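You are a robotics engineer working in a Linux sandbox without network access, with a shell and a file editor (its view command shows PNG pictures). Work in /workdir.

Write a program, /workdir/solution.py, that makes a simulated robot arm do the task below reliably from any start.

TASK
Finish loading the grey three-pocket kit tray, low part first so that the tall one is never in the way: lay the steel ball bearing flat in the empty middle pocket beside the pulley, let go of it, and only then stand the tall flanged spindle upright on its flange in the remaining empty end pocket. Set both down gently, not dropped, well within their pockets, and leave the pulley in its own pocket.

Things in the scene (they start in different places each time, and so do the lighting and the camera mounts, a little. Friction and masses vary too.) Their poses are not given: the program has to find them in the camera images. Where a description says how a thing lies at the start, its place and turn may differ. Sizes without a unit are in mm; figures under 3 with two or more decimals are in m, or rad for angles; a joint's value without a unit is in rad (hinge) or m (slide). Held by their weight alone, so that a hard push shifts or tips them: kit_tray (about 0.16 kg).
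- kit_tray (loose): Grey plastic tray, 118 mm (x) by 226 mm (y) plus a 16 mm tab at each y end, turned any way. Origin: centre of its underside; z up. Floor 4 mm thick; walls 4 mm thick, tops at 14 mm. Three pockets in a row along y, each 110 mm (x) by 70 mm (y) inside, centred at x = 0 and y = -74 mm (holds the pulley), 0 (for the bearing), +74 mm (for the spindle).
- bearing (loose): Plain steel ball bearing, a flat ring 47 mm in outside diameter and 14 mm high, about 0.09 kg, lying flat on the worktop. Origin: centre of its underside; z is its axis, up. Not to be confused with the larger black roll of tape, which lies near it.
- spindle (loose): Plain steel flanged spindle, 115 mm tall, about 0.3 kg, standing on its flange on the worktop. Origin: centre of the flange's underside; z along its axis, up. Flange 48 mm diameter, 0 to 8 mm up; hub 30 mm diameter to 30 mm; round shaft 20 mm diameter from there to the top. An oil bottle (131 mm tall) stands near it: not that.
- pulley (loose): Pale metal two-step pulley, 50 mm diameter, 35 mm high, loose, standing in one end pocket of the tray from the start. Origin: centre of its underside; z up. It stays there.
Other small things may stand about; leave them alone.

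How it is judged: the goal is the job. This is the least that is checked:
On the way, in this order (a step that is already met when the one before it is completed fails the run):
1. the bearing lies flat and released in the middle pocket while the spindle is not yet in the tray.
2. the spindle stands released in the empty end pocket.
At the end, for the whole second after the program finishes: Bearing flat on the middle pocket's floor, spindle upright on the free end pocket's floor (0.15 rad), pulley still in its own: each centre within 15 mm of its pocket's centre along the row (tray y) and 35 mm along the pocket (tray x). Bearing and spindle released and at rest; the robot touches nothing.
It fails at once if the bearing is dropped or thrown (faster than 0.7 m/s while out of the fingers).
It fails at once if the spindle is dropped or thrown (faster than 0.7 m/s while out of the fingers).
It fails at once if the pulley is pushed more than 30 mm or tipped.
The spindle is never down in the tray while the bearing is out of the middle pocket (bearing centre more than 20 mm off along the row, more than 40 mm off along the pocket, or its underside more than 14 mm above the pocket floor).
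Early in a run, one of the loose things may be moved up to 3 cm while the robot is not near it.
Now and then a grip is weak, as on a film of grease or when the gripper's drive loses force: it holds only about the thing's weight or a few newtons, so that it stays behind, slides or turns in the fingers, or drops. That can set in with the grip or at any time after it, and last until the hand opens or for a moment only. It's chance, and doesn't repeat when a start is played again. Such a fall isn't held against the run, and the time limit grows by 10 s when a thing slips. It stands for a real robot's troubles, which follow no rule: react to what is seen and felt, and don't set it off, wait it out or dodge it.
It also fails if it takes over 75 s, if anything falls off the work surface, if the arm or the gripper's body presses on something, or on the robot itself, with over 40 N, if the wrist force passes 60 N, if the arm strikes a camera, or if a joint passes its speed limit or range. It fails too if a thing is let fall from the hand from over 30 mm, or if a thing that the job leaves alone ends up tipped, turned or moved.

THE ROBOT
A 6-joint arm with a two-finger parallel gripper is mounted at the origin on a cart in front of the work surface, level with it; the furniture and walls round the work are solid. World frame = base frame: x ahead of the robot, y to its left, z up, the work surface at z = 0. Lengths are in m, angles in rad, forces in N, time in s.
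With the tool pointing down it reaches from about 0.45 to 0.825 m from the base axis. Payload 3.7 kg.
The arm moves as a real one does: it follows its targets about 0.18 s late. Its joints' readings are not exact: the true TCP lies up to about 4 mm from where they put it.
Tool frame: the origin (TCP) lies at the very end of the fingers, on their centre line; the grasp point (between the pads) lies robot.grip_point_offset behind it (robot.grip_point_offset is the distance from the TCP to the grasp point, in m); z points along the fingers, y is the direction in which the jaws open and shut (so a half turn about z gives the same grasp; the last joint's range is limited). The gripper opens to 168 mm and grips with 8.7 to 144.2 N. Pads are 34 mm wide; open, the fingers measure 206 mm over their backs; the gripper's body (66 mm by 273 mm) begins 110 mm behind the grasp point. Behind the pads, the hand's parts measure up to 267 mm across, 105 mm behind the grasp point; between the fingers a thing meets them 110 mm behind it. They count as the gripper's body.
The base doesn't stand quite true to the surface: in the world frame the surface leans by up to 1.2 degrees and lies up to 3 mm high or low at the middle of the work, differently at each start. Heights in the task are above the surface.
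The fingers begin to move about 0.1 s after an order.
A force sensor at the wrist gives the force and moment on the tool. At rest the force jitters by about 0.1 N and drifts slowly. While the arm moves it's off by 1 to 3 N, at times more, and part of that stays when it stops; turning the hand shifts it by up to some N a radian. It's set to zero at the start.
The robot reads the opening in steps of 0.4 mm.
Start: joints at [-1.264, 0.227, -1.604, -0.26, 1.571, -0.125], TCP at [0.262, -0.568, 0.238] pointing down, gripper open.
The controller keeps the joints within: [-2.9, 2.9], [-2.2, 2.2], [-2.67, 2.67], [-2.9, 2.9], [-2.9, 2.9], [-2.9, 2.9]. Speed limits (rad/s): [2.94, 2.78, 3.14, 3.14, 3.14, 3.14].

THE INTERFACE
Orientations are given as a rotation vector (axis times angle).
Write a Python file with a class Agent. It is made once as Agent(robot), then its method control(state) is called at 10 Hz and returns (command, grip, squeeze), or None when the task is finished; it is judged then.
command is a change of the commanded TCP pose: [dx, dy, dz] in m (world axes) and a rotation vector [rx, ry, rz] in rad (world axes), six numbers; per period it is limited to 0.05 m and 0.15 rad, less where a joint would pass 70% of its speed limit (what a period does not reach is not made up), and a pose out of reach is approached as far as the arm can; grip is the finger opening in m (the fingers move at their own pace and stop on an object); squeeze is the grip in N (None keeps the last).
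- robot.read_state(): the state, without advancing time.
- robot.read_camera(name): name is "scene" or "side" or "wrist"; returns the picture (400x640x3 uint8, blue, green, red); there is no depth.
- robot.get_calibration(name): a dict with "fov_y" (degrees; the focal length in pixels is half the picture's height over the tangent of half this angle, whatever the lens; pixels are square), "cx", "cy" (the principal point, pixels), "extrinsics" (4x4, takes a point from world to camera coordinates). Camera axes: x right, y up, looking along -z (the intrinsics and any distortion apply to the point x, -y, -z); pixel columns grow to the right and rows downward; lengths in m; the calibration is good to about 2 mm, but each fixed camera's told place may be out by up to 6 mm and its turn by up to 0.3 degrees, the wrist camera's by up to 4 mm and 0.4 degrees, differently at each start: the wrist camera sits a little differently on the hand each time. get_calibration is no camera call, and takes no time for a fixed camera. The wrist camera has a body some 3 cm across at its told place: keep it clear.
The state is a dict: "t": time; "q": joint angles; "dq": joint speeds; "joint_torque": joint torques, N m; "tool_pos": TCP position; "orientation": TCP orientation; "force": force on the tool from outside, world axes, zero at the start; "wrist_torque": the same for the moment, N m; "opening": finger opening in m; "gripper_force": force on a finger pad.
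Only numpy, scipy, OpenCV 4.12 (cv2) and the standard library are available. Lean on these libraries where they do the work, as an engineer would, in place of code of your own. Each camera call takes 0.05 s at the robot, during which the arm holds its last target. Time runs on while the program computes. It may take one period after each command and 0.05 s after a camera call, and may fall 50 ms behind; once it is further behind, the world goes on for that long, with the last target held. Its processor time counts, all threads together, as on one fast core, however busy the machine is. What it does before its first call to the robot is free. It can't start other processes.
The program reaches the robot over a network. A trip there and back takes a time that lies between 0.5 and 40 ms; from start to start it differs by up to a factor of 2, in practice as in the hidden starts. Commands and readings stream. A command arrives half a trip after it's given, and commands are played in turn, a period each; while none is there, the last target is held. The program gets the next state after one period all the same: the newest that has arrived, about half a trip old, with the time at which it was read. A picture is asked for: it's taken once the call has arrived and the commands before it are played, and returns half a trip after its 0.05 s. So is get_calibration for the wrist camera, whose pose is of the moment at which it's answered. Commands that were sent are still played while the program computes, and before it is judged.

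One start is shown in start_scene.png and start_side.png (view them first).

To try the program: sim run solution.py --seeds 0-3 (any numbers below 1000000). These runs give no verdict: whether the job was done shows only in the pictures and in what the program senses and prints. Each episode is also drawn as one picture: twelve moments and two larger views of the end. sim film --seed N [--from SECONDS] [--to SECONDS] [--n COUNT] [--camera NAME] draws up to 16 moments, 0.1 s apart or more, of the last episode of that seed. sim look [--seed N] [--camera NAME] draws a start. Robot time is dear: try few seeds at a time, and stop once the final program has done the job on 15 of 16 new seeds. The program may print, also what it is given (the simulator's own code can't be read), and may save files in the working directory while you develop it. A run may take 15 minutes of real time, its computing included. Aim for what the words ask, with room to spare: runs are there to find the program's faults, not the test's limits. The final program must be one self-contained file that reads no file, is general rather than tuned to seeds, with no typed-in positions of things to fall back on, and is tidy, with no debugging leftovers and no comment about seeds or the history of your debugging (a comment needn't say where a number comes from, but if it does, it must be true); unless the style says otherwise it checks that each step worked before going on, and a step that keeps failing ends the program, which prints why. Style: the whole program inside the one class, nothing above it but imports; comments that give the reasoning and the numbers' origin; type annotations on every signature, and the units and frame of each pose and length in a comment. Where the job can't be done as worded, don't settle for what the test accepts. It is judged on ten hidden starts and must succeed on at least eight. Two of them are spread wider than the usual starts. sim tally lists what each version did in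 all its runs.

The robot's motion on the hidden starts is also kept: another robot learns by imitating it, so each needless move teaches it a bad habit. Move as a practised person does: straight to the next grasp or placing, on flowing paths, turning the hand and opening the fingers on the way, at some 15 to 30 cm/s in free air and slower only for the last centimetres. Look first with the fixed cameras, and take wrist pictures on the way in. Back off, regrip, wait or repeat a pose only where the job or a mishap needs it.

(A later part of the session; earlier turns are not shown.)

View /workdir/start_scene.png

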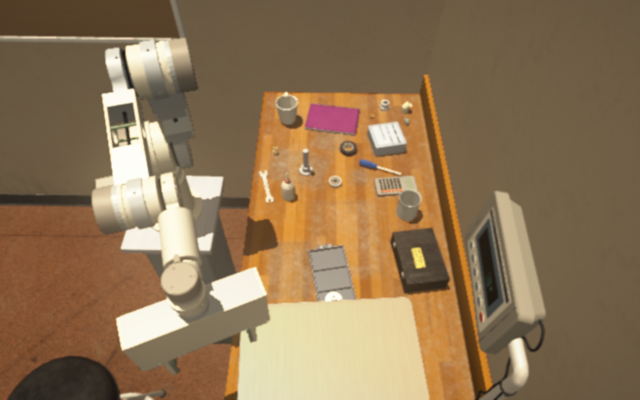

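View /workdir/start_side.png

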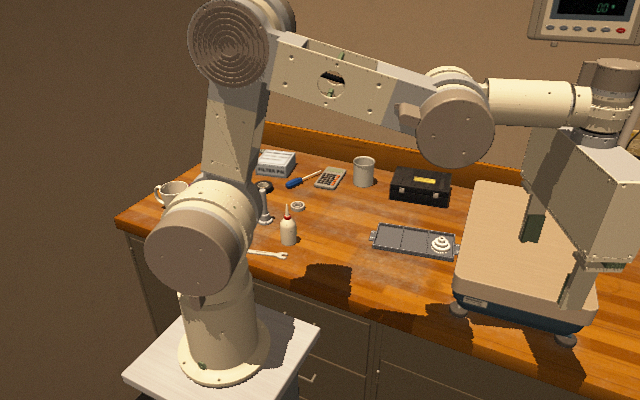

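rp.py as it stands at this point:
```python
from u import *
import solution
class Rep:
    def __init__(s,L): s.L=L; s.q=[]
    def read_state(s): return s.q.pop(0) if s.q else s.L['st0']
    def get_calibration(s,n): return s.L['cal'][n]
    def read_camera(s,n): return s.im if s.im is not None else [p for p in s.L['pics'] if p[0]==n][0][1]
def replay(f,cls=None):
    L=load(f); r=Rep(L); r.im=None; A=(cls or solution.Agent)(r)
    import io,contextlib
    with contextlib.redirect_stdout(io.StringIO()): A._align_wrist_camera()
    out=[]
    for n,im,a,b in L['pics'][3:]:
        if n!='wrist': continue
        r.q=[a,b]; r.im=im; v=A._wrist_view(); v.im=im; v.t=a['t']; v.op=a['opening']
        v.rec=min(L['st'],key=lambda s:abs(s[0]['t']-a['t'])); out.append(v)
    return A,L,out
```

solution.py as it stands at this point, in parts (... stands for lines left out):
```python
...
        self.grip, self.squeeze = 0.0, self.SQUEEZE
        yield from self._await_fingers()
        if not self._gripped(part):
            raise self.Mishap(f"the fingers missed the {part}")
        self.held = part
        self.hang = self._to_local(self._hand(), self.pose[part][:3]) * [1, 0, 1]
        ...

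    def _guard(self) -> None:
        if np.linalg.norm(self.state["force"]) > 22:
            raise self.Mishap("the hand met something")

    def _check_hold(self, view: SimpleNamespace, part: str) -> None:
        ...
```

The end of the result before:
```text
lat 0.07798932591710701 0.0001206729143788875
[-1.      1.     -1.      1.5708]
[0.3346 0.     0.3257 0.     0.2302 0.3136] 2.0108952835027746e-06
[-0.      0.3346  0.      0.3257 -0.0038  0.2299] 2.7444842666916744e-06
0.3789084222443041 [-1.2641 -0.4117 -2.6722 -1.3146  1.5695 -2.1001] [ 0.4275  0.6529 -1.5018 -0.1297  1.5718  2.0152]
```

```bash
cd /workdir; cp solution.py v1.py; cat > solution.py <<'E'
from collections import deque
from collections.abc import Generator
from itertools import product
from types import SimpleNamespace
from typing import Any

import cv2
import numpy as np
from scipy.interpolate import BSpline
from scipy.ndimage import map_coordinates
from scipy.optimize import least_squares, minimize
from scipy.spatial.transform import Rotation, Slerp


class Agent:
    """Loads the kit tray: the bearing into the middle pocket, then the spindle into the free end pocket.

    The fixed cameras find the things and map the clutter. Wrist pictures taken on the way in then fix each
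    thing to a millimetre or two, by matching its known outline to the edges between steel or grey plastic
    and the orange worktop. The job is written as generators that yield one order per control period.

    Units and frames, wherever a comment does not say otherwise: m, rad, N and s, in the world frame.
    A "pose" is [x, y, z, yaw] in the world frame. A thing's pose is that of its origin, the centre of its
    underside; the hand's is that of the TCP, fingers down, yaw being the heading of the tool's x axis.
    A pose's "own frame" has its origin there, x along the yaw and z up; the hand's jaws open along its y.
    """

    Order = tuple[list[float], float, float]  # TCP step (m, rad, world axes), opening (m), squeeze (N)
    Steps = Generator[Order, None, None]

    class Mishap(Exception):
        """A step did not work; the message says why."""

    PERIOD = 0.1  # s, the control period
    TRIES = 5  # per part

    # From the task's drawings (m): the tray's floor and pocket pitch in its own frame, the parts' heights.
    FLOOR, PITCH = 0.004, 0.074
    POCKET = {"bearing": 0.0, "spindle": PITCH}
    TOP = {"bearing": 0.014, "spindle": 0.115}

    # TCP above the part's underside (m). The low bearing needs the fingertips just off the worktop (joint
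    # friction stops the arm some 2 mm higher still). The spindle is held deep, 15 mm above its hub, so that
    # it can slide a long way before it falls.
    GRIP_HEIGHT = {"bearing": 0.002, "spindle": 0.045}
    # Finger openings (m). To take a part: 10 mm or more of room at each side. To let the bearing go: little
    # enough for the 19 mm thick fingers to stay well inside the 110 mm pocket.
    OPEN = {"bearing": 0.068, "spindle": 0.056}
    RELEASE = {"bearing": 0.056, "spindle": 0.040}
    # Openings (m) that mean "held": the 47 mm ring and the 20 mm shaft, less the give of the pads.
    HELD = {"bearing": (0.042, 0.050), "spindle": (0.015, 0.023)}
    # Squeeze (N): firm for carrying; light for setting down, where the part sliding in the pads caps the push.
    FIRM, LIGHT = 50.0, 10.0

    SPEED, ARRIVAL_SPEED = 0.30, 0.016  # m/s, in free air and at the end of a path
    ACCEL, TURN_RATE = 0.7, 1.2  # m/s^2 and rad/s
    MARGIN = 0.028  # m, the room that routes try to keep round everything

    # The clutter map covers all of the bench in reach: corner (world x, y), cell and layer sizes (m), cell counts.
    MAP_CORNER, MAP_CELL, MAP_LAYER, MAP_SHAPE = np.array([0.15, -0.75]), 0.005, 0.01, (160, 280)

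    def __init__(self, robot: Any) -> None:
        cv2.setNumThreads(1)  # all threads count as processor time
        self.robot = robot
        self.state = robot.read_state()
        # Each model is a list of convex solids, given by their corners (m, the thing's own frame). Sizes are the
        # task's, except for these, estimated from pictures: the tray's tabs, the height at which its rim is seen
        # (matched to touch-downs), the bearing's dark seal ring, the pulley's lowest step and the bottle's body.
        self.solids = {
            "tray": [self._box(0.059, -0.113, 0.113, 0, 0.012), self._box(0.025, -0.129, 0.129, 0.006, 0.009)],
            "bearing": [self._drum(0.0235, 0, 0.014)],
            "seal": [self._drum(0.0154, 0.014, 0.014)],
            "spindle": [self._drum(0.024, 0, 0.008), self._drum(0.015, 0.008, 0.03), self._drum(0.01, 0.03, 0.115)],
            "flange and shaft": [self._drum(0.024, 0.008, 0.008), self._drum(0.01, 0.03, 0.115)],
            "pulley": [self._drum(0.025, 0, 0.012)],
            "bottle": [self._drum(0.02, 0, 0.075)],
        }
        # Tool frame (m) to wrist picture (pixels); the arm is at rest, so calibration and state belong together.
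        self.lens = self._camera_matrix("wrist") @ self._tool_frame(self.state["tool_pos"], self.state["orientation"])
        self.pose: dict[str, np.ndarray] = {}  # the things' poses as last seen
        self.surface = 0.0  # m, world z of the worktop where the parts stand
        self.pulley_vote = 0.0  # evidence so far that the pulley is at the tray's -y end
        self.clutter = np.empty(0)  # see _map_clutter
        self.home = self.target = self._hand()  # the start pose, and the hand pose last commanded
        self.velocity, self.speed = np.zeros(3), 0.0  # m/s, of the target: in world axes, and along the path
        self.path = self.arc = self.limit = np.empty(0)  # see _follow
        self.left = 0.0  # m of path still to go
        self.grip, self.squeeze = self.state["opening"], self.FIRM
        self.held: str | None = None
        self.hang = np.zeros(3)  # m, the held part's origin in the hand's own frame
        self.loads: deque[float] = deque(maxlen=15)  # N, the latest upward forces on the hand
        self.steps = self._job()

    def control(self, state: dict[str, Any]) -> Order | None:
        self.state = state
        self.loads.append(state["force"][2])
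        return next(self.steps, None)

    # ---------------------------------------------------------------------------------------------- the job

    def _job(self) -> Steps:
        try:
            self._survey()
            self._align_wrist_camera()
            for part in ("bearing", "spindle"):
                yield from self._load(part)
            print("Done: both parts were seen in their pockets.")
        except self.Mishap as why:
            print(f"Stopped: {why}.")

    def _load(self, part: str) -> Steps:
        """Get one part into its pocket, taking it up again from wherever a mishap leaves it."""
        for attempt in range(self.TRIES):
            try:
                if attempt and not self.held:
                    yield from self._find_again(part)
                    if self._in_pocket(part):
                        yield from self._rise(self.pose[part][2] + self.TOP[part] + 0.025)
                        return
                if not self.held:
                    yield from self._pick(part)
                yield from self._place(part)
                yield from self._verify(part)
                return
            except self.Mishap as why:
                print(f"At {self.state['t']:.1f} s {why}.")
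                yield from self._break_off(part)
        raise self.Mishap(f"{self.TRIES} tries did not get the {part} into its pocket")

    def _pick(self, part: str) -> Steps:
        hand = self._hand()
        if np.hypot(*(hand - self.pose[part])[:2]) < 0.01 and hand[2] < self.pose[part][2] + self.TOP[part] + 0.03:
            # After a slip the open fingers are still round the part, or just over it.
            self._follow(np.linspace(self.target, self._grasp_pose(part, self.target[3]), 20))
            while self.left > 0:
                yield self._advance()
                self._guard()
        else:
            yield from self._approach(part)
        # The last 3 mm take two periods, so that a fingertip grazing the worktop does so slowly.
        yield self._order(self.target - [0, 0, 0.0015, 0])
        self._guard()
        self.grip, self.squeeze = 0.0, self.FIRM
        yield self._order(self.target - [0, 0, 0.0015, 0])
        yield from self._await_fingers()
        if not self._gripped(part):
            raise self.Mishap(f"the fingers missed the {part}")
        self.held = part
        self.hang = self._to_local(self._hand(), self.pose[part][:3]) * [1, 0, 1]  # the jaws centre it in y

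    def _approach(self, part: str) -> Steps:
        """Fly to just over the grasp, correcting the route from wrist pictures."""
        def plan(lift: float) -> dict[str, np.ndarray]:
            self._route(self._grasp_pose(part, self._grasp_yaw(part)), lift, descent, self.OPEN[part])
            return {name: pose.copy() for name, pose in self.pose.items()}

        descent = self.TOP[part] - self.GRIP_HEIGHT[part] + 0.022  # m, straight down from 25 mm over its top
        # Leave a pocket straight up; if the part is right beside the fingers, first rise over its top.
        beside = np.hypot(*(self.target - self.pose[part])[:2]) < 0.07
        clear = self.pose[part][2] + self.TOP[part] + 0.01 if beside else self.surface + 0.025
        planned = plan(max(clear - self.target[2], 0.0))
        fixed, since_picture, hovered = False, 0, 0
        while self.left > 0:
            if self._hand()[2] > self.surface + 0.04:  # clear of the pocket's walls
                self.grip = self.OPEN[part]
            hovering = not fixed and self.left < descent + 0.03
            since_picture, hovered = since_picture + 1, hovered + hovering
            if hovered > 12:
                raise self.Mishap(f"the {part} was not where it had been seen")
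            moved = max(np.hypot(*(self.pose[name] - planned[name])[:2]) for name in planned)
            if moved > 0.016 and self.left > 0.12:  # more than the fixed cameras' error: something was shifted
                planned = plan(0.0)
            elif not fixed and self.left < 0.65 and since_picture >= (2 if hovering else 4):
                since_picture = 0
                view = self._wrist_view()
                seen = [name for name in dict.fromkeys(("tray", part, "spindle")) if self._track(view, name)]
                # A thing may be shifted until the hand is near it, so only a look from within 0.1 m is final.
                top = self.pose[part][:3] + [0, 0, self.TOP[part]]
                fixed = part in seen and np.linalg.norm(view.hand[:3] - top) < 0.10
                goal = self._grasp_pose(part, self.path[-1, 3])
                if self.left <= 0.12 and np.hypot(*(goal - self.path[-1])[:2]) > 0.008:
                    planned = plan(0.0)  # too late to bend the path without a finger catching the part
                else:
                    self._bend(goal)
            yield self._advance(0.0 if fixed else descent)
            self._guard()

    def _place(self, part: str) -> Steps:
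        """Carry the held part to its pocket, watching the grip and the tray, and set it down."""
        yaw = self._tray_yaw(self.target[3])
        descent = 0.018  # m, straight down from 8 mm or more over the walls
        self._route(self._set_down_pose(self._pocket(self.POCKET[part]), yaw), 0.010, descent, self.state["opening"])
        # The tray may have been shifted since the first fly-over; by the spindle's turn it was just seen.
        fixed, since_picture, hovered, weak = part == "spindle", 0, 0, False
        while self.left > 0 and not self._touched(self._pocket(0)[2]):
            self._check_grip(part)
            since_picture, hovered = since_picture + 1, hovered + (not fixed and self.left < descent + 0.01)
            if hovered > 12:
                raise self.Mishap("the tray was not where it had been seen")
            # A sliding spindle shows only in pictures, so it is watched all the way; a lost bearing is felt.
            slide = 0.0
            if since_picture >= 3 and self.left > 0.008 and (part == "spindle" or self.left < 0.2):
                since_picture = 0
                view = self._wrist_view()
                slide = self._measure_hang(view)
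                fixed |= self._track(view, "tray")
                self._bend(self._set_down_pose(self._pocket(self.POCKET[part]), yaw))
            weak |= slide > 0 or (self.squeeze == self.FIRM and self.state["gripper_force"] < self.FIRM / 2)
            if weak and self._free_below():
                yield from self._put_down(part)
                raise self.Mishap(f"the grip on the {part} was weak, so it was put down for a new one")
            if slide > 0 and self.left > descent:  # nowhere to put it down: lift it clear again
                yield from self._halt(0.5)
                self._route(self.path[-1], slide, descent, self.state["opening"])
            if fixed and self.left < descent:
                self.squeeze = self.LIGHT
            yield self._advance(0.0 if fixed else descent)
            self._guard()
        yield from self._set_down(part, self._pocket(0)[2])

    def _set_down(self, part: str, floor: float) -> Steps:
        """Creep down until the part is felt to stand on the floor at world z (m), then let go."""
        self.squeeze = self.LIGHT
        # m/s. Under the bearing the fingertips are only some 3 mm from the floor, so it goes slower.
        creep = 0.008 if part == "bearing" else 0.012
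        # A weak grip may be too soft to feel; 8 mm past the expected floor, the part is down in any case.
        while not self._touched(floor) and self._carried(self.target)[2] > floor - 0.008:
            self._check_grip(part)
            yield self._order(self.target - [0, 0, creep * self.PERIOD, 0])
        self.pose[part] = np.append(self._carried(self._hand()), 0.0)
        self.held, self.grip = None, self.RELEASE[part]
        yield self._order(np.r_[self.target[:2], self._hand()[2], self.target[3]])  # stop pressing
        yield from self._await_fingers()

    def _verify(self, part: str) -> Steps:
        if part == "spindle":
            yield from self._rise(self.pose[part][2] + self.TOP[part] + 0.025)
        view = self._wrist_view()
        self._track(view, "tray")
        if not (self._track(view, part) and self._in_pocket(part)):
            raise self.Mishap(f"the {part} was not seen sitting in its pocket")

    # ---------------------------------------------------------------------------------------------- mishaps

    def _guard(self) -> None:
        if np.linalg.norm(self.state["force"]) > 25:  # N: over a set-down's push, well under the limits
            raise self.Mishap("the hand met something")

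    def _gripped(self, part: str) -> bool:
        return self.HELD[part][0] < self.state["opening"] < self.HELD[part][1]

    def _check_grip(self, part: str) -> None:
        if not self._gripped(part):
            raise self.Mishap(f"the {part} slipped out of the fingers")

    def _touched(self, floor: float) -> bool:
        """Whether the held part is felt on the floor at world z (m). The moving arm's force is off by up to
        3 N, so it takes 5 N, and only counts near the floor: a false touch must not become a drop."""
        return self.state["force"][2] - np.median(self.loads) > 5 and self._carried(self._hand())[2] < floor + 0.012

    def _free_below(self) -> bool:
        """Whether the held part could be put on bare worktop where the hand would come to a stop."""
        stop = (self._hand() + self.target) / 2
        spot = self._set_down_pose(np.append(self._carried(stop)[:2], self.surface), stop[3])
        crowding = self._crowding(spot[None], self.OPEN[self.held], self._obstacles(self.held, 0.0))[0]
        grounded = self._carried(self._hand())[2] < self.surface + 0.006
        return not self._over_tray(spot) and (crowding < 0.5 or grounded)

    def _put_down(self, part: str) -> Steps:
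        yield from self._halt(0.5)
        spot = self._set_down_pose(np.append(self._carried(self.target)[:2], self.surface), self.target[3])
        self._follow(np.linspace(self.target, spot, 20))
        while self.left > 0 and not self._touched(self.surface):
            self._check_grip(part)
            if self.left < 0.02:
                self.squeeze = self.LIGHT
            yield self._advance()
            self._guard()
        yield from self._set_down(part, self.surface)

    def _break_off(self, part: str) -> Steps:
        """Stop and come off any contact. A part that is still held stays held; otherwise the fingers open."""
        if self.held and not self._gripped(part):
            self.pose[part] = np.r_[self._hand()[:2], self.surface, 0.0]  # it fell about here
            self.held = None
        pressing = np.linalg.norm(self.state["force"]) > 15  # N
        if not self.held and not pressing:
            self.grip = self.OPEN[part]
        self.squeeze = self.FIRM
        yield from self._halt(0.0 if pressing or self.velocity[2] < 0 else 0.5)
        if pressing or self.held:
            yield from self._rise(self.target[2] + 0.03)
        if not self.held:
            self.grip = self.OPEN[part]
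            yield from self._await_fingers()

    def _find_again(self, part: str) -> Steps:
        """Look from where the hand is, then from higher up, and last with the arm out of the scene camera's way."""
        for height, reach in ((self.target[2], 0.05), (0.17, 0.2)):  # m: world z of the TCP, radius searched
            yield from self._rise(height)
            view = self._wrist_view()
            self._track(view, "tray")
            if self._track(view, part, reach):
                return
        self._route(self.home, 0.0, 0.0, self.OPEN[part])
        while self.left > 0:
            yield self._advance()
            self._guard()
        del self.pose[part]
        try:
            self.pose[part] = self._search([self._fixed_view("scene")], part, self._free_spots(), np.zeros(1), 0.005)
        finally:
            self.pose.setdefault(part, self.home * [1, 1, 0, 0])

    # ---------------------------------------------------------------------------------------------- where to go

    def _pocket(self, along: float) -> np.ndarray:
        """World position (m) of the point on the tray's floor at y = along (m, tray frame)."""
        return self._to_world(self.pose["tray"], np.array([0, along, self.FLOOR]))

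    def _over_tray(self, pose: np.ndarray) -> bool:
        return bool(np.all(np.abs(self._to_local(self.pose["tray"], pose[:3])[:2]) < [0.059, 0.113]))

    def _in_pocket(self, part: str) -> bool:
        # m, tray frame: inside the walls with a little to spare, and on the floor, not on a 10 mm wall.
        offset = self._to_local(self.pose["tray"], self.pose[part][:3]) - [0, self.POCKET[part], self.FLOOR]
        return bool(np.all(np.abs(offset) < [0.028, 0.012, 0.007]))

    def _carried(self, hand: np.ndarray) -> np.ndarray:
        """World position (m) of the held part's origin with the hand at this pose."""
        return hand[:3] + self._attitude(hand).apply(self.hang)

    def _grasp_pose(self, part: str, yaw: float) -> np.ndarray:
        """Hand pose 3 mm over the grasp, from where _pick sinks onto it."""
        return np.append(self.pose[part][:3] + [0, 0, self.GRIP_HEIGHT[part] + 0.003], yaw)

    def _set_down_pose(self, spot: np.ndarray, yaw: float) -> np.ndarray:
        """Hand pose that holds the part just over a spot (m, world). The bearing's height in the hand is
        measured; the spindle's is less sure, by the worktop's lean, so it starts to creep higher up."""
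        spot = spot + [0, 0, 0.001 if self.held == "bearing" else 0.004]
        hand = np.append(spot - self.hang, yaw)
        for _ in range(3):  # the hand's lean depends on where it is
            hand[:3] += spot - self._carried(hand)
        return hand

    def _tray_yaw(self, near: float) -> float:
        """The hand yaw closest to `near` with the jaws along the pockets' long side, where the fingers fit."""
        x, y, _, turn = self.pose["tray"]
        yaws = turn + np.pi / 2 + np.pi * np.arange(-4, 4)
        yaws = yaws[np.abs(yaws - np.arctan2(y, x)) < 2.2]  # keeps the last joint well inside its 2.9 rad
        return float(yaws[np.abs(yaws - near).argmin()])

    def _grasp_yaw(self, part: str) -> float:
        """Both parts are round, so take the hand yaw that keeps clear of the neighbours with the least turning."""
        x, y = self.pose[part][:2]
        yaws = np.arctan2(y, x) + np.arange(-2.2, 2.2, 0.04)
        poses = np.array([self._grasp_pose(part, yaw) for yaw in yaws])
        # Turning with the part in hand counts for more than turning on the way to it.
        turning = np.abs(yaws - self.target[3]) + 1.5 * np.abs(yaws - [self._tray_yaw(yaw) for yaw in yaws])
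        return float(yaws[(turning + 8 * self._crowding(poses, self.OPEN[part], self._obstacles(part, 0.0))).argmin()])

    # ---------------------------------------------------------------------------------------------- motion

    @staticmethod
    def _attitude(hand: np.ndarray) -> Rotation:
        """The rotation from the hand's own frame to the world: its yaw, and a lean if it is very near the base.

        The arm's sizes (m) were fitted to its joint readings. With the elbow just short of its stop, an upright
        hand's TCP lies 0.158 from a point 0.230 ahead of the base axis and 0.078 aside, level with the base.
        Nearer than that, pointing the fingers inwards moves the wrist, 0.314 higher up, back into reach.
        """
        radius = np.hypot(*hand[:2])
        nearest = np.hypot(0.078, 0.230 + np.sqrt(max(0.158**2 - hand[2] ** 2, 0.0)))
        lean = max(nearest - radius, 0.0) / 0.314 * np.array([-hand[1], hand[0], 0]) / radius
        return Rotation.from_rotvec(lean) * Rotation.from_rotvec([0, 0, hand[3]])

    def _order(self, target: np.ndarray) -> Order:
        """The order that moves the commanded hand pose to `target`, within the limits of one period."""
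        step = target - self.target
        step /= max(1.0, np.linalg.norm(step[:3]) / 0.048, abs(step[3]) / 0.14)
        turn = self._attitude(self.target + step) * self._attitude(self.target).inv()
        self.target, self.velocity = self.target + step, step[:3] / self.PERIOD
        if not step.any():
            self.speed = 0.0
        return [*step[:3], *turn.as_rotvec()], self.grip, self.squeeze

    def _halt(self, coast: float) -> Steps:
        """Stop, letting the lagging hand run on for this share of its way to the target."""
        hand = self._hand()
        yield self._order(hand + coast * (self.target - hand))
        self.velocity, self.speed = np.zeros(3), 0.0

    def _await_fingers(self) -> Steps:
        """Hold still until the fingers have reached their opening or have stopped on something."""
        for tick in range(15):
            before = self.state["opening"]
            if abs(before - self.grip) < 0.002:
                return
            yield self._order(self.target)
            if self.grip == 0 and self.state["gripper_force"] > self.FIRM / 2:
                return
            if tick > 1 and abs(self.state["opening"] - before) < 0.001:  # they start 0.1 s after the order
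                return

    def _rise(self, height: float) -> Steps:
        """Go straight up to world z = height (m), unless already there."""
        if height > self.target[2]:
            self._follow(np.linspace(self.target, np.r_[self.target[:2], height, self.target[3]], 30))
            while self.left > 0:
                yield self._advance()

    def _pace(self, paths: np.ndarray) -> tuple[np.ndarray, np.ndarray]:
        """For each step of paths of hand poses: its length (m; a fast turn counts as travel), and the speed
        (m/s) that its bend allows, as a smooth minimum of SPEED and sqrt(ACCEL / curvature)."""
        step = np.diff(paths, axis=-2)
        travel = np.linalg.norm(step[..., :3], axis=-1) + 1e-9
        length = np.maximum(travel, np.abs(step[..., 3]) * self.SPEED / self.TURN_RATE)
        curvature = np.linalg.norm(np.gradient(step[..., :3] / travel[..., None], axis=-2), axis=-1) / length
        return length, (self.SPEED**-4 + (curvature / self.ACCEL) ** 2) ** -0.25

    def _follow(self, path: np.ndarray) -> None:
        """Take up a path of hand poses: note the distance (m) to each and the speed (m/s) allowed there."""
        length, limit = self._pace(path)
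        self.path, self.arc = path, np.r_[0, np.cumsum(length)]
        self.left = self.arc[-1]
        # v^2 = v_next^2 + 2 a s, so as to be ready for every slower stretch ahead; brake at 60 % of ACCEL.
        braking = 2 * 0.6 * self.ACCEL * self.arc
        bound = np.append(limit, self.ARRIVAL_SPEED) ** 2 + braking
        self.limit = np.sqrt(np.minimum.accumulate(bound[::-1])[::-1] - braking)

    def _advance(self, short: float = 0.0) -> Order:
        """One period along the path, stopping `short` (m) before its end if that is given."""
        dt = self.PERIOD / 20
        for _ in range(20):
            self.speed = min(self.speed + self.ACCEL * dt, np.interp(self.arc[-1] - self.left, self.arc, self.limit))
            if short:
                self.speed = min(self.speed, np.sqrt(2 * self.ACCEL * max(self.left - short, 0.0)))
            self.left = max(self.left - self.speed * dt, 0.0)
        return self._order(np.array([np.interp(self.arc[-1] - self.left, self.arc, axis) for axis in self.path.T]))

    def _bend(self, goal: np.ndarray) -> None:
        """Ease the rest of the path over to a corrected goal pose, leaving its last stretch straight."""
        share = np.clip((self.arc - self.arc[-1] + self.left) / (0.7 * self.left), 0, 1)
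        self.path = self.path + np.outer(share**2 * (3 - 2 * share), goal - self.path[-1])

    def _route(self, goal: np.ndarray, lift: float, descent: float, opening: float) -> None:
        """Plan a path to a hand pose: `lift` (m) straight up, one spline, `descent` (m) straight down.

        The spline's shape is 11 numbers (m): how far it keeps its first heading, how far above its end it is
        already heading down, and three control points (world). The best of a few arches is then refined.
        """
        def paths(shapes: np.ndarray) -> np.ndarray:
            points = np.empty((len(shapes), 7, 3))
            points[:, 0], points[:, 1] = start, start + shapes[:, :1] * heading
            points[:, 2:5] = shapes[:, 2:].reshape(-1, 3, 3)
            points[:, 5], points[:, 6] = end + shapes[:, 1:2] * up, end
            return np.dstack([basis @ points, np.broadcast_to(yaws, (len(shapes), len(yaws)))])

        def costs(shapes: np.ndarray) -> np.ndarray:
            # In seconds: the time taken, 100 s per m spent with no room to spare, and, since a part that slips
            # should not fall far, 0.2 s per m for each cm that it is carried higher.
            poses = paths(shapes)
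            length, limit = self._pace(poses)
            radius = np.hypot(poses[..., 0], poses[..., 1])
            stretch = np.maximum(nearest - radius, radius - farthest).clip(0) / self.MARGIN
            height = poses[..., 2] + (self.hang[2] if self.held else 0) - self.surface
            risk = 100 * (self._crowding(poses, opening, obstacles) + stretch**2 + (1 - height / self.MARGIN).clip(0) ** 2)
            risk += 20 * height if self.held else 0
            return (length * (1 / limit + (risk[:, 1:] + risk[:, :-1]) / 2)).sum(1)

        def cost_and_slope(centimetres: np.ndarray) -> tuple[float, np.ndarray]:
            values = costs((centimetres + 0.02 * np.eye(12, 11, -1)) / 100)  # all differences in one batch
            return values[0], (values[1:] - values[0]) / 0.02

        up = np.array([0.0, 0.0, 1.0])
        start, end = self.target[:3] + lift * up, goal[:3] + descent * up
        heading = up if lift else self.velocity if np.linalg.norm(self.velocity) > 0.05 else end - start
        heading = heading / (np.linalg.norm(heading) + 1e-9)
        radii = np.hypot(*start[:2]), np.hypot(*end[:2])
        nearest, farthest = min(0.45, *radii), max(0.80, *radii)  # m from the base axis: the arm's easy reach
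        obstacles = self._obstacles(self.held, 0.02)
        t = np.linspace(0, 1, 45)
        basis = BSpline.design_matrix(t, np.r_[0, 0, 0, 0, np.linspace(0, 1, 4), 1, 1, 1, 1], 4).toarray()
        share = np.minimum(t / 0.9, 1.0)  # the turn is over a little before the descent
        yaws = self.target[3] + (goal[3] - self.target[3]) * share**2 * (3 - 2 * share)

        aside = np.cross(up, end - start)
        ease = np.clip(0.15 * np.linalg.norm(aside), 0.004, 0.03)  # m, the size of the rounded corners
        arches = []
        for rise, side, inset in product((0.0, 0.03, 0.06, 0.10, 0.15), (0, -0.15, 0.15, -0.35, 0.35), (0.05, 0.2)):
            via = start + np.outer([inset, 0.5, 1 - inset], end - start) + np.outer([0.7, 1.2, 0.7], side * aside)
            arches.append(np.r_[ease + rise / 2, ease + rise / 2, (via + (ease + rise) * up).ravel()])
        first = arches[costs(np.array(arches)).argmin()]
        best = minimize(cost_and_slope, 100 * first, jac=True, method="L-BFGS-B",
                        bounds=[(50 * ease, 20)] * 2 + [(None, None)] * 9, options={"maxfun": 25}).x
        curve = paths(best[None] / 100)[0]
        self._follow(np.vstack([np.linspace(self.target, curve[0], 4 if lift else 0, endpoint=False), curve,
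                                np.linspace(curve[-1], goal, 15 if descent else 1)[1:]]))

    # ---------------------------------------------------------------------------------------------- obstacles

    def _map_clutter(self, views: list[SimpleNamespace]) -> None:
        """Map everything that has no model. A cell is taken as filled up to the height at which the scene or the
        side camera sees bare wood through it, so heights err on the tall side. self.clutter[layer, i, j] is the
        room (m) round a disc of 12 mm radius, a fingertip's half, at that height over the worktop."""
        masks = []
        for view in views:
            # Blue and green over red, 65 % of the way from this picture's wood to its tray: past the worn patches.
            tint = view.colour[..., :2] / view.colour[..., 2:]
            bench = np.insert(self._grid(0.02), 2, 0, axis=1)
            floor = self._to_world(self.pose["tray"], self._drum(0.04, 0.004, 0.014))
            wood = np.nanpercentile(self._sample(tint, self._project(view, bench)), 25, axis=0)
            grey = np.nanmedian(self._sample(tint, self._project(view, floor)), axis=0)
            masks.append(np.float32((tint > wood + 0.65 * (grey - wood)).any(2)))
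        scene, side = masks
        for name, pose in self.pose.items():  # these may move, so _obstacles deals with them
            for solid in self.solids[name] + ([self._drum(0.012, 0.075, 0.131)] if name == "bottle" else []):
                hull = self._hull(views[0], self._to_world(pose, solid))
                cv2.polylines(cv2.fillConvexPoly(scene, hull, 0), [hull], True, 0, 4)
        # Drop specks; and widen the side view's shapes by 4 pixels, as the cameras disagree by up to a centimetre.
        masks = [cv2.morphologyEx(scene, cv2.MORPH_OPEN, np.ones((2, 2))), cv2.dilate(side, np.ones((9, 9)))]
        cells = np.indices(self.MAP_SHAPE).transpose(1, 2, 0) * self.MAP_CELL + self.MAP_CORNER
        filled = np.ones(self.MAP_SHAPE, bool)
        self.clutter = np.full((18, *self.MAP_SHAPE), 0.1, np.float32)
        for layer in range(1, 14):  # up to 0.13 m: the tallest, the bench scale, was triangulated at 0.12 m
            points = np.insert(cells, 2, (layer - 0.5) * self.MAP_LAYER, axis=2)
            for view, mask in zip(views, masks):
                filled &= ~(self._sample(mask, self._project(view, points)) < 0.5)
            beside = (cv2.distanceTransform(np.uint8(~filled), cv2.DIST_L2, 5).clip(0, 100) * self.MAP_CELL - 0.012).clip(0)
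            for level in range(0 if layer == 1 else layer, layer + 4):
                room = np.hypot(beside, np.float32(max(level - layer, 0) * self.MAP_LAYER))
                np.minimum(self.clutter[level], room, out=self.clutter[level])

    def _obstacles(self, without: str | None, doubt: float) -> np.ndarray:
        """The modelled things, bar one, as rows [x0, y0, x1, y1, radius, top] (m, world): upright posts and walls.
        The spindle is widened by `doubt` (m), as it may have been shifted out of sight."""
        posts = {"bottle": ((0.02, 0.09), (0.01, 0.131)), "bearing": ((0.0235, 0.014),),
                 "spindle": ((0.024 + doubt, 0.03), (0.01 + doubt, 0.115))}  # radius and height, m
        rows = [[*self.pose[name][:2], *self.pose[name][:2], radius, self.pose[name][2] + height]
                for name in posts if name != without for radius, height in posts[name]]
        pulley = self._pocket(-self.PITCH)
        rows.append([*pulley[:2], *pulley[:2], 0.033, pulley[2] + 0.035])  # its 25 mm radius and some play
        walls = [((x, -0.111), (x, 0.111)) for x in (-0.057, 0.057)]  # centre lines, m, tray frame
        walls += [((-0.057, y), (0.057, y)) for y in (-0.111, -0.037, 0.037, 0.111)]
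        for wall in walls:
            a, b = self._to_world(self.pose["tray"], np.insert(wall, 2, 0.014, axis=1))
            rows.append([*a[:2], *b[:2], 0.002, a[2]])
        return np.array(rows)

    def _crowding(self, poses: np.ndarray, opening: float, obstacles: np.ndarray) -> np.ndarray:
        """For each hand pose: 0 with MARGIN of room round the hand and its load, 1 or more when something touches.
        The hand is a set of upright discs; points in the plane are complex numbers, world x + iy (m)."""
        def discs(offsets: list[tuple[float, float]]) -> np.ndarray:  # offsets: m, the hand's own frame
            return poses[..., :1] + 1j * poses[..., 1:2] + np.exp(1j * poses[..., 3:]) * (np.array(offsets) @ [1, 1j])

        def penalty(room: np.ndarray) -> np.ndarray:
            return (1 - room / self.MARGIN).clip(0) ** 2

        def near_models(centres: np.ndarray, radius: float, bottom: np.ndarray, rows: np.ndarray) -> np.ndarray:
            first = rows[:, 0] + 1j * rows[:, 1]
            line = rows[:, 2] + 1j * rows[:, 3] - first + 1e-6
            along = (centres[..., None] - first) / line
            beside = np.abs(along - along.real.clip(0, 1)) * np.abs(line) - rows[:, 4] - radius
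            above = (bottom[..., None] - rows[:, 5])[..., None, :]
            room = np.hypot(beside.clip(0), above.clip(0)) + np.maximum(beside, above).clip(None, 0)
            return penalty(room).max(-1).sum(-1)

        def near_clutter(centres: np.ndarray, bottom: np.ndarray) -> np.ndarray:
            index = np.broadcast_arrays((bottom[..., None] - self.surface) / self.MAP_LAYER,
                                        (centres.real - self.MAP_CORNER[0]) / self.MAP_CELL,
                                        (centres.imag - self.MAP_CORNER[1]) / self.MAP_CELL)
            return penalty(map_coordinates(self.clutter, index, order=1, mode="nearest")).sum(-1)

        # Fingers 34 by 19 mm; a body 66 by 273 mm from 116 mm over the TCP, which only the tall things reach.
        z = poses[..., 2]
        fingers = discs([(x, side * (opening / 2 + 0.01)) for x in (-0.008, 0.008) for side in (-1, 1)])
        body = discs([(0.0, y) for y in np.linspace(-0.105, 0.105, 7)])
        cost = near_models(fingers, 0.012, z, obstacles) + 0.75 * near_clutter(fingers, z)
        cost += near_models(body, 0.038, z + 0.116, obstacles[obstacles[:, 5] > 0.1])
        if self.held:  # either part is 24 mm in radius at its underside
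            rim = discs([(-0.012, 0.0), (0.012, 0.0), (0.0, -0.012), (0.0, 0.012)])
            cost += 2 * near_models(discs([(0.0, 0.0)]), 0.024, z + self.hang[2], obstacles)
            cost += 0.75 * near_clutter(rim, z + self.hang[2])
        return cost

    # ---------------------------------------------------------------------------------------------- finding things

    def _survey(self) -> None:
        """Find everything with the fixed cameras. The scale can hide part of the tray from the scene camera, so
        both look for it; the arm often hides the small things from the side camera."""
        views = [self._fixed_view("scene"), self._fixed_view("side")]
        self.pose["tray"] = self._search(views, "tray", self._grid(0.012), np.arange(18) * np.pi / 18, 0.012)
        self._vote_pulley(views)
        for name in ("spindle", "bottle", "bearing"):  # the bearing last: the others' feet look much like it
            self.pose[name] = self._search(views[:1], name, self._free_spots(), np.zeros(1), 0.005)
        self._map_clutter(views)

    @staticmethod
    def _grid(step: float) -> np.ndarray:
        """World x, y (m), `step` (m) apart, of all the bench from 0.35 to 0.86 m from the base axis."""
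        spots = np.mgrid[0.28:0.86:step, -0.55:0.6:step].reshape(2, -1).T
        return spots[np.abs(np.hypot(*spots.T) - 0.605) < 0.255]

    def _free_spots(self) -> np.ndarray:
        """A 5 mm grid of the bench (m, world x, y) without the places of the things found so far."""
        spots = self._grid(0.005)
        for name, pose in self.pose.items():
            extent = [0.07, 0.125] if name == "tray" else [0.035, 0.035]  # m, the thing's own frame
            spots = spots[(np.abs(self._to_local(pose, np.insert(spots, 2, 0, axis=1))[:, :2]) > extent).any(1)]
        return spots

    def _search(self, views: list[SimpleNamespace], name: str, spots: np.ndarray, yaws: np.ndarray, blur: float) -> np.ndarray:
        """The pose, among these spots (m, world x, y) and yaws, that suits a model best. The four likeliest at a
        tolerance of `blur` (m) are fitted closely. Being bluer than the wood tells steel and grey from black."""
        middle, here = spots.mean(0), np.zeros((1, 2))
        scores = np.array([self._scores(views, name, np.r_[middle, 0, yaw], spots - middle, blur) for yaw in yaws])
        merits, poses = [], []
        for _ in range(4):
            turn, spot = np.unravel_index(scores.argmax(), scores.shape)
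            scores[:, np.hypot(*(spots - spots[spot]).T) < 5 * blur] = -1
            fits = [self._fit(view, name, np.r_[spots[spot], 0, yaws[turn]], 0.0003, 1.5 * blur) for view in views]
            poses.append(np.mean([pose for pose, _ in fits], axis=0))
            merits.append(np.mean([match + self._scores([view], name, pose, here, 0.004)[0]
                                   + 0.5 * self._scores([view], name, pose, here, 0.005, "blue")[0]
                                   for view, (pose, match) in zip(views, fits)]))
        if max(merits) < 1.0:  # of 2.5 for a perfect outline
            raise self.Mishap(f"the {name} was not to be seen")
        return poses[int(np.argmax(merits))]

    def _vote_pulley(self, views: list[SimpleNamespace]) -> None:
        """Keep the tray's yaw such that its -y end is the one with the pale disc of the pulley in it."""
        play = np.mgrid[-0.03:0.031:0.003, -0.012:0.013:0.003, 0:1].reshape(3, -1).T  # m, tray frame
        play = self._to_world(self.pose["tray"] * [0, 0, 0, 1], play)
        ends = np.array([self._scores(views, "pulley", np.append(self._pocket(along), 0), play, 0.005, "light").max()
                         for along in (-self.PITCH, self.PITCH)])
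        # An empty or hidden pocket scores up to about 0.65, the pulley 0.8 or more: only the excess counts.
        self.pulley_vote += np.logaddexp(0, 20 * (ends - 0.7)) @ [1, -1]
        if self.pulley_vote < 0:
            self.pulley_vote *= -1
            self.pose["tray"][3] = (self.pose["tray"][3] + np.pi) % (2 * np.pi)

    def _align_wrist_camera(self) -> None:
        """Take the mount's error of up to 4 mm out of self.lens, by finding the open fingers in the picture."""
        # The hand's own frame, m. Finger and grooved pad were measured in wrist pictures.
        inner = self.state["opening"] / 2 - 0.0004
        half_pad = ((0.0, 0.006), (0.0113, 0.0), (0.0159, 0.0), (0.0159, 0.009), (0.0, 0.009))
        self.solids["fingers"] = [self._box(0.017, side * (inner + 0.009), side * (inner + 0.019), 0, 0.095) for side in (-1, 1)]
        self.solids["fingers"] += [np.array([[half * x, side * (inner + y), z] for x, y in half_pad for z in (0, 0.07)])
                                   for side in (-1, 1) for half in (-1, 1)]
        flip = np.diag([1.0, -1.0, -1.0, 1.0])  # between that frame and the tool frame
        view = self._view(self.robot.read_camera("wrist"), self.lens @ flip)
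        view.colour[294:] = np.nan  # the gripper's body fills the rows below
        shifts = np.mgrid[-0.007:0.0071:0.001, -0.007:0.0071:0.001, -0.007:0.0071:0.002].reshape(3, -1).T
        shift = shifts[self._scores([view], "fingers", np.zeros(4), shifts, 0.0012, "colour").argmax()]
        seen, match = self._fit(view, "fingers", np.append(shift, 0), 0.01, 0.003, "colour")
        if match < 0.25:  # half of their outline is behind the body anyway
            print("The fingers were not made out; going on with the told camera mount.")
            return
        self.lens = self.lens @ flip @ self._tool_frame(seen[:3], [0, 0, seen[3]]) @ flip

    def _track(self, view: SimpleNamespace, name: str, reach: float = 0.044) -> bool:
        """Update a thing's pose from a wrist view, if it is seen within `reach` (m) of where it was. The default
        covers a 3 cm shift and the fixed cameras' error."""
        pose = self.pose[name].copy()
        step = max(0.002 if name == "bearing" else 0.003, reach / 80)
        shifts = np.mgrid[-reach:reach:step, -reach:reach:step].reshape(2, -1).T
        if name == "spindle":
            if self._over_tray(pose) and self._track_spindle_in_tray(view):
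                return True
            pose[2] = self.surface
        # The seal ring shows on any ground and its size gives the bearing's height. The spindle's outline gives a
        # poor height, so it is held to the worktop; the tray's height settles over several views.
        model, blur, z_doubt = {"bearing": ("seal", 0.003, 0.01), "spindle": ("spindle", 0.004, 0.0003),
                                "tray": ("tray", 0.004, 0.001)}[name]
        scores = self._scores([view], model, pose, shifts, blur)
        if scores.max() < 0.25:
            return False
        pose[:2] += shifts[(scores - 0.5 * np.hypot(*shifts.T)).argmax()]  # of equals, the nearest
        pose, match = self._fit(view, model, pose, z_doubt, 0.005)
        if match < 0.6:
            return False
        self.pose[name] = pose
        if name == "bearing" and not self._over_tray(pose):
            self.surface = pose[2]
        if name == "tray" and self.pulley_vote < 8 and self.held != "spindle":  # 8: two clear sightings
            self._vote_pulley([view])
        return True

    def _track_spindle_in_tray(self, view: SimpleNamespace) -> bool:
        """Steel on grey has only faint edges, of either sign, so look for any edges and only within 12 mm."""
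        pose = np.r_[self.pose["spindle"][:2], self._pocket(0)[2], 0.0]
        shifts = np.mgrid[-0.012:0.0121:0.001, -0.012:0.0121:0.001].reshape(2, -1).T
        scores = self._scores([view], "flange and shaft", pose, shifts, 0.002, "colour")
        if scores.max() < 0.45:
            return False
        self.pose["spindle"] = pose + np.r_[shifts[scores.argmax()], 0, 0]
        return True

    def _measure_hang(self, view: SimpleNamespace) -> float:
        """Update where the held part is in the hand; return how far (m) the spindle has slid since the last look."""
        if self.held == "bearing":
            pose, match = self._fit(view, "seal", np.append(self._carried(view.hand), 0), 0.01, 0.005)
            if match > 0.6:
                self.hang = self._to_local(view.hand, pose[:3])
            return 0.0
        # Where the back of the shaft should be, wood shows between the fingers if the shaft has sunk.
        drops = np.arange(0.0, self.TOP["spindle"] + self.hang[2], 0.002)  # m below its top
        line = self.hang + [-0.007, 0, self.TOP["spindle"]] - np.outer(drops, [0, 0, 1])  # m, the hand's own frame
        blue, _, red = self._sample(view.colour, self._project(view, view.hand[:3] + self._attitude(view.hand).apply(line))).T
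        slide = drops[blue / red < 0.55].max(initial=0.0)  # steel shows about 0.8, wood 0.3 to 0.5
        if slide < 0.012:  # less may be the doubt in the spindle's height
            return 0.0
        self.hang[2] -= slide
        return float(slide)

    # ---------------------------------------------------------------------------------------------- outline matching

    def _marks(self, view: SimpleNamespace, name: str, pose: np.ndarray, count: int) -> tuple[np.ndarray, np.ndarray]:
        """Up to `count` points (m, its own frame) along a model's outline in a view, and their outward normals there."""
        hulls = []
        for solid in self.solids[name]:
            pixels = self._project(view, self._to_world(pose, solid))
            order = cv2.convexHull(np.float32(pixels), returnPoints=False)[:, 0]
            loop = np.append(order, order[0])
            edges = np.diff(pixels[loop], axis=0)
            lengths = np.hypot(*edges.T) + 1e-9
            normals = edges[:, ::-1] * [1, -1] / lengths[:, None]
            hulls.append(SimpleNamespace(corners=solid[loop], normals=normals, offsets=(pixels[order] * normals).sum(1),
                                         arc=np.r_[0, np.cumsum(lengths)]))
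        spacing = sum(hull.arc[-1] for hull in hulls) / count
        points, outward = [], []
        for hull in hulls:
            at = np.arange(spacing / 2, hull.arc[-1], spacing)
            points.append(np.column_stack([np.interp(at, hull.arc, axis) for axis in hull.corners.T]))
            outward.append(hull.normals[np.searchsorted(hull.arc, at) - 1])
        points, outward = np.vstack(points), np.vstack(outward)
        beside = self._project(view, self._to_world(pose, points)) + outward
        free = np.all([(beside @ hull.normals.T - hull.offsets).max(1) > 0 for hull in hulls], axis=0)
        return points[free], outward[free]  # without those that lie against another of its solids

    def _evidence(self, view: SimpleNamespace, name: str, pixels: np.ndarray, across: np.ndarray, channel: str) -> np.ndarray:
        """How much each pixel looks like the model's edge, judged `across` (pixels) to either side; 1 is a clear edge."""
        picture = view.light if name == "seal" else getattr(view, channel)
        inside, outside = self._sample(picture, pixels - across), self._sample(picture, pixels + across)
        if name == "seal":  # a line 15 % darker than both its sides
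            return (np.minimum(inside, outside) - self._sample(picture, pixels)) / 0.15
        if channel == "colour":  # any change of 8 %, across the outline and not along it
            along = across[..., ::-1] * np.float32([1, -1])
            sideways = self._sample(picture, pixels - along) - self._sample(picture, pixels + along)
            change = np.linalg.norm(inside - outside, axis=-1) - np.linalg.norm(sideways, axis=-1)
            return change / np.linalg.norm((inside + outside) / 2, axis=-1) / 0.08
        return (inside - outside) / 0.15  # the step from a worn, greyish patch of wood to steel

    def _scores(self, views: list[SimpleNamespace], name: str, pose: np.ndarray, shifts: np.ndarray, blur: float,
                channel: str = "grey") -> np.ndarray:
        """For each shift (m, world x, y and perhaps z) of a pose, the share of the outline found within `blur` (m)."""
        total = np.zeros(len(shifts))
        for view in views:
            points, normals = self._marks(view, name, pose, 44)
            rays = np.float32(self._to_world(pose, points) @ view.matrix[:, :3].T + view.matrix[:, 3])
            rays = rays + np.float32(shifts @ view.matrix[:, :shifts.shape[1]].T)[:, None]
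            across = np.float32(normals * blur * self._scale(view, pose))
            evidence = self._evidence(view, name, rays[..., :2] / rays[..., 2:], across, channel)
            total += np.nan_to_num(evidence.clip(-1, 1)).mean(1)
        return total / len(views)

    def _fit(self, view: SimpleNamespace, name: str, guess: np.ndarray, z_doubt: float, blur: float,
             channel: str = "grey") -> tuple[np.ndarray, float]:
        """Fit a model's pose to the edges within `blur` (m) of a guess whose height is good to `z_doubt` (m).
        Returns the pose and the share of the outline that lies within a pixel of an edge."""
        def misfit(trial: np.ndarray) -> np.ndarray:
            off_edge = ((self._project(view, self._to_world(trial, points)) - pixels) * normals).sum(1)
            return np.r_[off_edge, (trial - guess) / [0.02, 0.02, z_doubt, 0.2]]

        pose = guess
        for span in (blur, 0.003):
            points, normals = self._marks(view, name, pose, 200 if name == "fingers" else 90)
            pixels, scale = self._project(view, self._to_world(pose, points)), self._scale(view, pose)
            offsets = np.arange(-np.ceil(span * scale) - 1, np.ceil(span * scale) + 1.1, 0.5)  # pixels
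            across = normals[:, None] * (0.003 * scale if name == "seal" else 1.5)  # the seal is some 3 mm wide
            profile = self._evidence(view, name, pixels[:, None] + offsets[:, None] * normals[:, None], across, channel)
            # The hand usually hides part of the tray; the small things must show nearly whole.
            expected = max(np.isfinite(profile).all(1).sum(), (0.55 if name == "tray" else 0.9) * len(points))
            peak = np.nan_to_num(profile)[:, 1:-1].argmax(1) + 1
            before, at, after = np.take_along_axis(profile, peak[:, None] + [-1, 0, 1], 1).T
            offset = offsets[peak] + 0.25 * (after - before) / np.maximum(2 * at - before - after, 1e-6)  # parabola's tip
            good = (at > 0.5) & (at >= before) & (at >= after)
            points, normals, pixels = points[good], normals[good], (pixels + offset[:, None] * normals)[good]
            result = least_squares(misfit, pose, loss="soft_l1", f_scale=0.5, x_scale=[1, 1, 1, 10], max_nfev=8)
            pose = result.x
        return pose, float((np.abs(result.fun[:-4]) < 1).sum() / expected)

    # ---------------------------------------------------------------------------------------------- pictures

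    def _camera_matrix(self, name: str) -> np.ndarray:
        """The 3x4 projection from the world (m) to a camera's pixels."""
        told = self.robot.get_calibration(name)
        focal = 200 / np.tan(np.radians(told["fov_y"]) / 2)  # the pictures are 400 rows high
        intrinsics = np.array([[focal, 0, told["cx"]], [0, focal, told["cy"]], [0, 0, 1]])
        return intrinsics @ np.diag([1, -1, -1]) @ np.asarray(told["extrinsics"])[:3]

    @staticmethod
    def _view(picture: np.ndarray, matrix: np.ndarray) -> SimpleNamespace:
        """A picture's channels with its projection. "grey", blue over red, is low on wood in light and shade alike."""
        colour = cv2.GaussianBlur(np.float32(picture) + 4, (0, 0), 0.6)  # the 4 calms the ratios in black areas
        blue, green, red = cv2.split(colour)
        return SimpleNamespace(matrix=matrix, colour=colour, grey=np.minimum(blue / red, 1), light=np.log(green), blue=np.log(blue))

    def _fixed_view(self, name: str) -> SimpleNamespace:
        return self._view(self.robot.read_camera(name), self._camera_matrix(name))

    def _wrist_view(self) -> SimpleNamespace:
        """A wrist picture taken on the move, with the hand's pose at that moment and the hand blanked out of "grey"."""
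        before = self.robot.read_state()
        picture = self.robot.read_camera("wrist")
        after = self.robot.read_state()
        # The picture is of the start of the call's 0.05 s, and some 5 ms earlier for its exposure.
        share = np.clip(1 - 0.055 / max(after["t"] - before["t"], 0.05), 0, 1)
        turn = Slerp([0, 1], Rotation.from_rotvec([before["orientation"], after["orientation"]]))(share)
        place = np.average([before["tool_pos"], after["tool_pos"]], axis=0, weights=[1 - share, share])
        tool = self._tool_frame(place, turn.as_rotvec())
        view = self._view(picture, self.lens @ np.linalg.inv(tool))
        view.hand = np.append(place, np.arctan2(tool[1, 0], tool[0, 0]))
        hidden = np.zeros(picture.shape[:2], np.uint8)
        hidden[300:] = 1  # the gripper's body
        half = before["opening"] / 2
        for side in (-1, 1):  # each finger and its slide, with a few mm to spare (m, tool frame)
            for block in (self._box(0.02, side * (half - 0.002), side * (half + 0.023), -0.125, 0.002),
                          self._box(0.022, side * half, side * (half + 0.06), -0.125, -0.1)):
                cv2.fillConvexPoly(hidden, self._hull(view, turn.apply(block) + place), 1)
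        view.grey[hidden > 0] = np.nan
        return view

    @staticmethod
    def _sample(picture: np.ndarray, pixels: np.ndarray) -> np.ndarray:
        """A picture's values at (column, row) positions; NaN outside it."""
        table = np.float32(pixels.reshape(-1, pixels.shape[-2], 2))
        values = cv2.remap(picture, table, None, cv2.INTER_LINEAR, borderValue=(np.nan,) * 3)
        return values.reshape(pixels.shape[:-1] + picture.shape[2:])

    @staticmethod
    def _project(view: SimpleNamespace, points: np.ndarray) -> np.ndarray:
        """World points (m) to pixels (column, row)."""
        rays = points @ view.matrix[:, :3].T + view.matrix[:, 3]
        return rays[..., :2] / np.maximum(rays[..., 2:], 0.01)

    def _hull(self, view: SimpleNamespace, points: np.ndarray) -> np.ndarray:
        """The polygon (whole pixels) round world points (m)."""
        return cv2.convexHull(np.int32(self._project(view, points).round()))

    @staticmethod
    def _scale(view: SimpleNamespace, pose: np.ndarray) -> float:
        """Pixels per m at a pose's distance from the camera."""
        focal = np.linalg.norm(np.cross(view.matrix[1, :3], view.matrix[2, :3]))
        return float(focal / max(view.matrix[2] @ np.append(pose[:3], 1), 0.1))

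    # ---------------------------------------------------------------------------------------------- geometry

    def _hand(self) -> np.ndarray:
        """The hand's pose as read."""
        heading = Rotation.from_rotvec(self.state["orientation"]).apply([1, 0, 0])
        return np.append(self.state["tool_pos"], np.arctan2(heading[1], heading[0]))

    @staticmethod
    def _tool_frame(position: np.ndarray, rotation_vector: np.ndarray | list[float]) -> np.ndarray:
        """The 4x4 matrix of a position (m) and a rotation vector (rad)."""
        frame = np.eye(4)
        frame[:3, :3], frame[:3, 3] = Rotation.from_rotvec(rotation_vector).as_matrix(), position
        return frame

    @staticmethod
    def _to_world(pose: np.ndarray, points: np.ndarray) -> np.ndarray:
        """Points (m) from a pose's own frame to the world."""
        cos, sin = np.cos(pose[3]), np.sin(pose[3])
        return points @ np.array([[cos, sin, 0], [-sin, cos, 0], [0, 0, 1]]) + pose[:3]

    def _to_local(self, pose: np.ndarray, points: np.ndarray) -> np.ndarray:
        """Points (m) from the world to a pose's own frame."""
        return self._to_world(np.array([0, 0, 0, -pose[3]]), points - pose[:3])

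    @staticmethod
    def _drum(radius: float, bottom: float, top: float) -> np.ndarray:
        """Corners (m) of an upright cylinder about the z axis."""
        angles = np.linspace(0, 2 * np.pi, 48, endpoint=False)
        return np.array([[radius * np.cos(a), radius * np.sin(a), z] for z in (bottom, top) for a in angles])

    @staticmethod
    def _box(half_x: float, y0: float, y1: float, bottom: float, top: float) -> np.ndarray:
        """Corners (m) of a box that is symmetric in x."""
        return np.array(list(product((-half_x, half_x), (y0, y1), (bottom, top))))
E
cat >> logtail.py <<'E'
    def _in_pocket(s,part):
        print(' off',part,(s._to_local(s.pose['tray'],s.pose[part][:3])-[0,s.POCKET[part],s.FLOOR])*1000,'hang',s.hang*1000,'vote %.1f'%s.pulley_vote); return super()._in_pocket(part)
    def _touched(s,floor):
        t=super()._touched(floor)
        if t: print(' touch %.1f dz %.1f fz %.1f'%(s.state['t'],(s._carried(s._hand())[2]-floor)*1000,s.state['force'][2]))
        return t
E
cat > t10.py <<'E'
from rp import *
import io,contextlib
np.set_printoptions(precision=1)
class R:
    def __init__(s,D): s.D=D
    def read_state(s): return s.D['st']
    def read_camera(s,n): return s.D[n][0]
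    def get_calibration(s,n): return s.D[n][1]
res=pickle.load(open('res.pkl','rb'))
class B(solution.Agent):
    def _fit(s,v,n,*a):
        r=super()._fit(v,n,*a)
        if n=='fingers': print(r[0]*1e3,round(r[1],2),end=' ')
        return r
for f in sorted(glob.glob('d/s*')):
    A=B(R(pickle.load(open(f,'rb')))); A._survey(); A._align_wrist_camera(); print([round(np.hypot(*(A.pose[n]-res[f][n])[:2])*1e3) for n in A.pose],round(A.pulley_vote,1))
for f in sorted(glob.glob('L/*.pkl'))[-6:]:
    A,L,V=replay(f); P=L['st'][-1][5]; o=[]
    for v in V:
        if v.rec[3]!='spindle' and 7<v.t<12 and np.hypot(*(v.hand-P['spindle'])[:2])<.1:
            o.append(A._scores([v],'flange and shaft',P['spindle'],np.mgrid[-0.012:0.0121:0.001, -0.012:0.0121:0.001].reshape(2,-1).T,.002,'colour').max())
    print('empty',np.round(np.array(o)*100))
E
python3 t10.py
```

```text
[-2.1 -2.3  4.3  9.5] 0.46 [4, 0, 0, 0] 5.0
[ 1.3 -0.9  5.5  3. ] 0.53 [3, 0, 0, 0] 4.4
[ 0.3 -4.   4.4  1.3] 0.53 [2, 0, 0, 0] 5.9
[-2.1 -2.   5.4  3.3] 0.53 [4, 0, 0, 0] 5.8
[0.5 2.3 5.4 6.4] 0.49 [11, 0, 0, 0] 5.6
[ 2.4 -1.   5.1  0.7] 0.56 [0, 0, 0, 0] 5.8
[-2.2 -1.1  5.1  2.1] 0.49 [8, 0, 0, 0] 0.1
[-0.8  0.4  2.4 -1.5] 0.53 [7, 0, 0, 0] 3.6
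[ 1.5 -2.2  4.4  2.5] 0.58 [15, 0, 0, 0] 5.0
[-1.  -2.2  6.5 -0.5] 0.44 [0, 0, 0, 0] 4.7
[-1.2 -2.2  1.3  9.2] 0.54 [1, 0, 0, 0] 4.2
[3.2 1.6 1.6 8.9] 0.6 [0, 0, 0, 0] 5.1
[-3.  -0.3  3.9  2.8] 0.5 [1, 0, 0, 0] 3.4
[-1.9 -1.5  3.9 15. ] 0.48 [5, 0, 0, 0] 6.0
[ 0.4 -4.4  1.4  3.7] 0.57 [1, 0, 0, 0] 5.4
[ 2.2 -0.1  1.2  2.9] 0.59 [3, 0, 0, 0] 3.6
[ 3.9 -1.5  1.9  0.3] 0.6 [3, 0, 0, 0] 5.8
[ 2.1 -4.9  3.5 -1.7] 0.53 [2, 0, 0, 0] 5.9
[ 0.4 -0.7  4.9 -0.1] 0.51 [3, 0, 0, 0] 2.4
[ 0.1 -1.5  4.9  5.5] 0.51 [3, 0, 0, 0] 5.9
[-1.5  1.3  3.6  8.2] 0.49 [2, 0, 0, 0] 6.0
[-3.  -2.5  2.6  0.8] 0.53 [2, 0, 0, 0] 2.1
[-2.3  1.5  0.3 12.3] 0.49 [6, 0, 0, 0] 5.8
[-3.2 -3.2  1.3  3.4] 0.5 [14, 0, 0, 0] 1.9
[-1.6 -2.1  3.   7.4] 0.49 [3, 0, 0, 0] 4.4
[ 0.2 -1.5  3.6  8.9] 0.43 [0, 0, 0, 0] 5.7
[-1.3  1.3  3.2  8.7] 0.51 [1, 0, 0, 0] 2.8
[-1.6 -1.   0.3  9.6] 0.52 [0, 0, 0, 0] 3.9
empty [15. 18. 10.  5.]
empty [11.  9. 23.]
empty [19. 40. 36. 45.]
empty [29. 24. 21. 22.]
empty [25. 16. 13. 14. 20.]
empty [28.]
```

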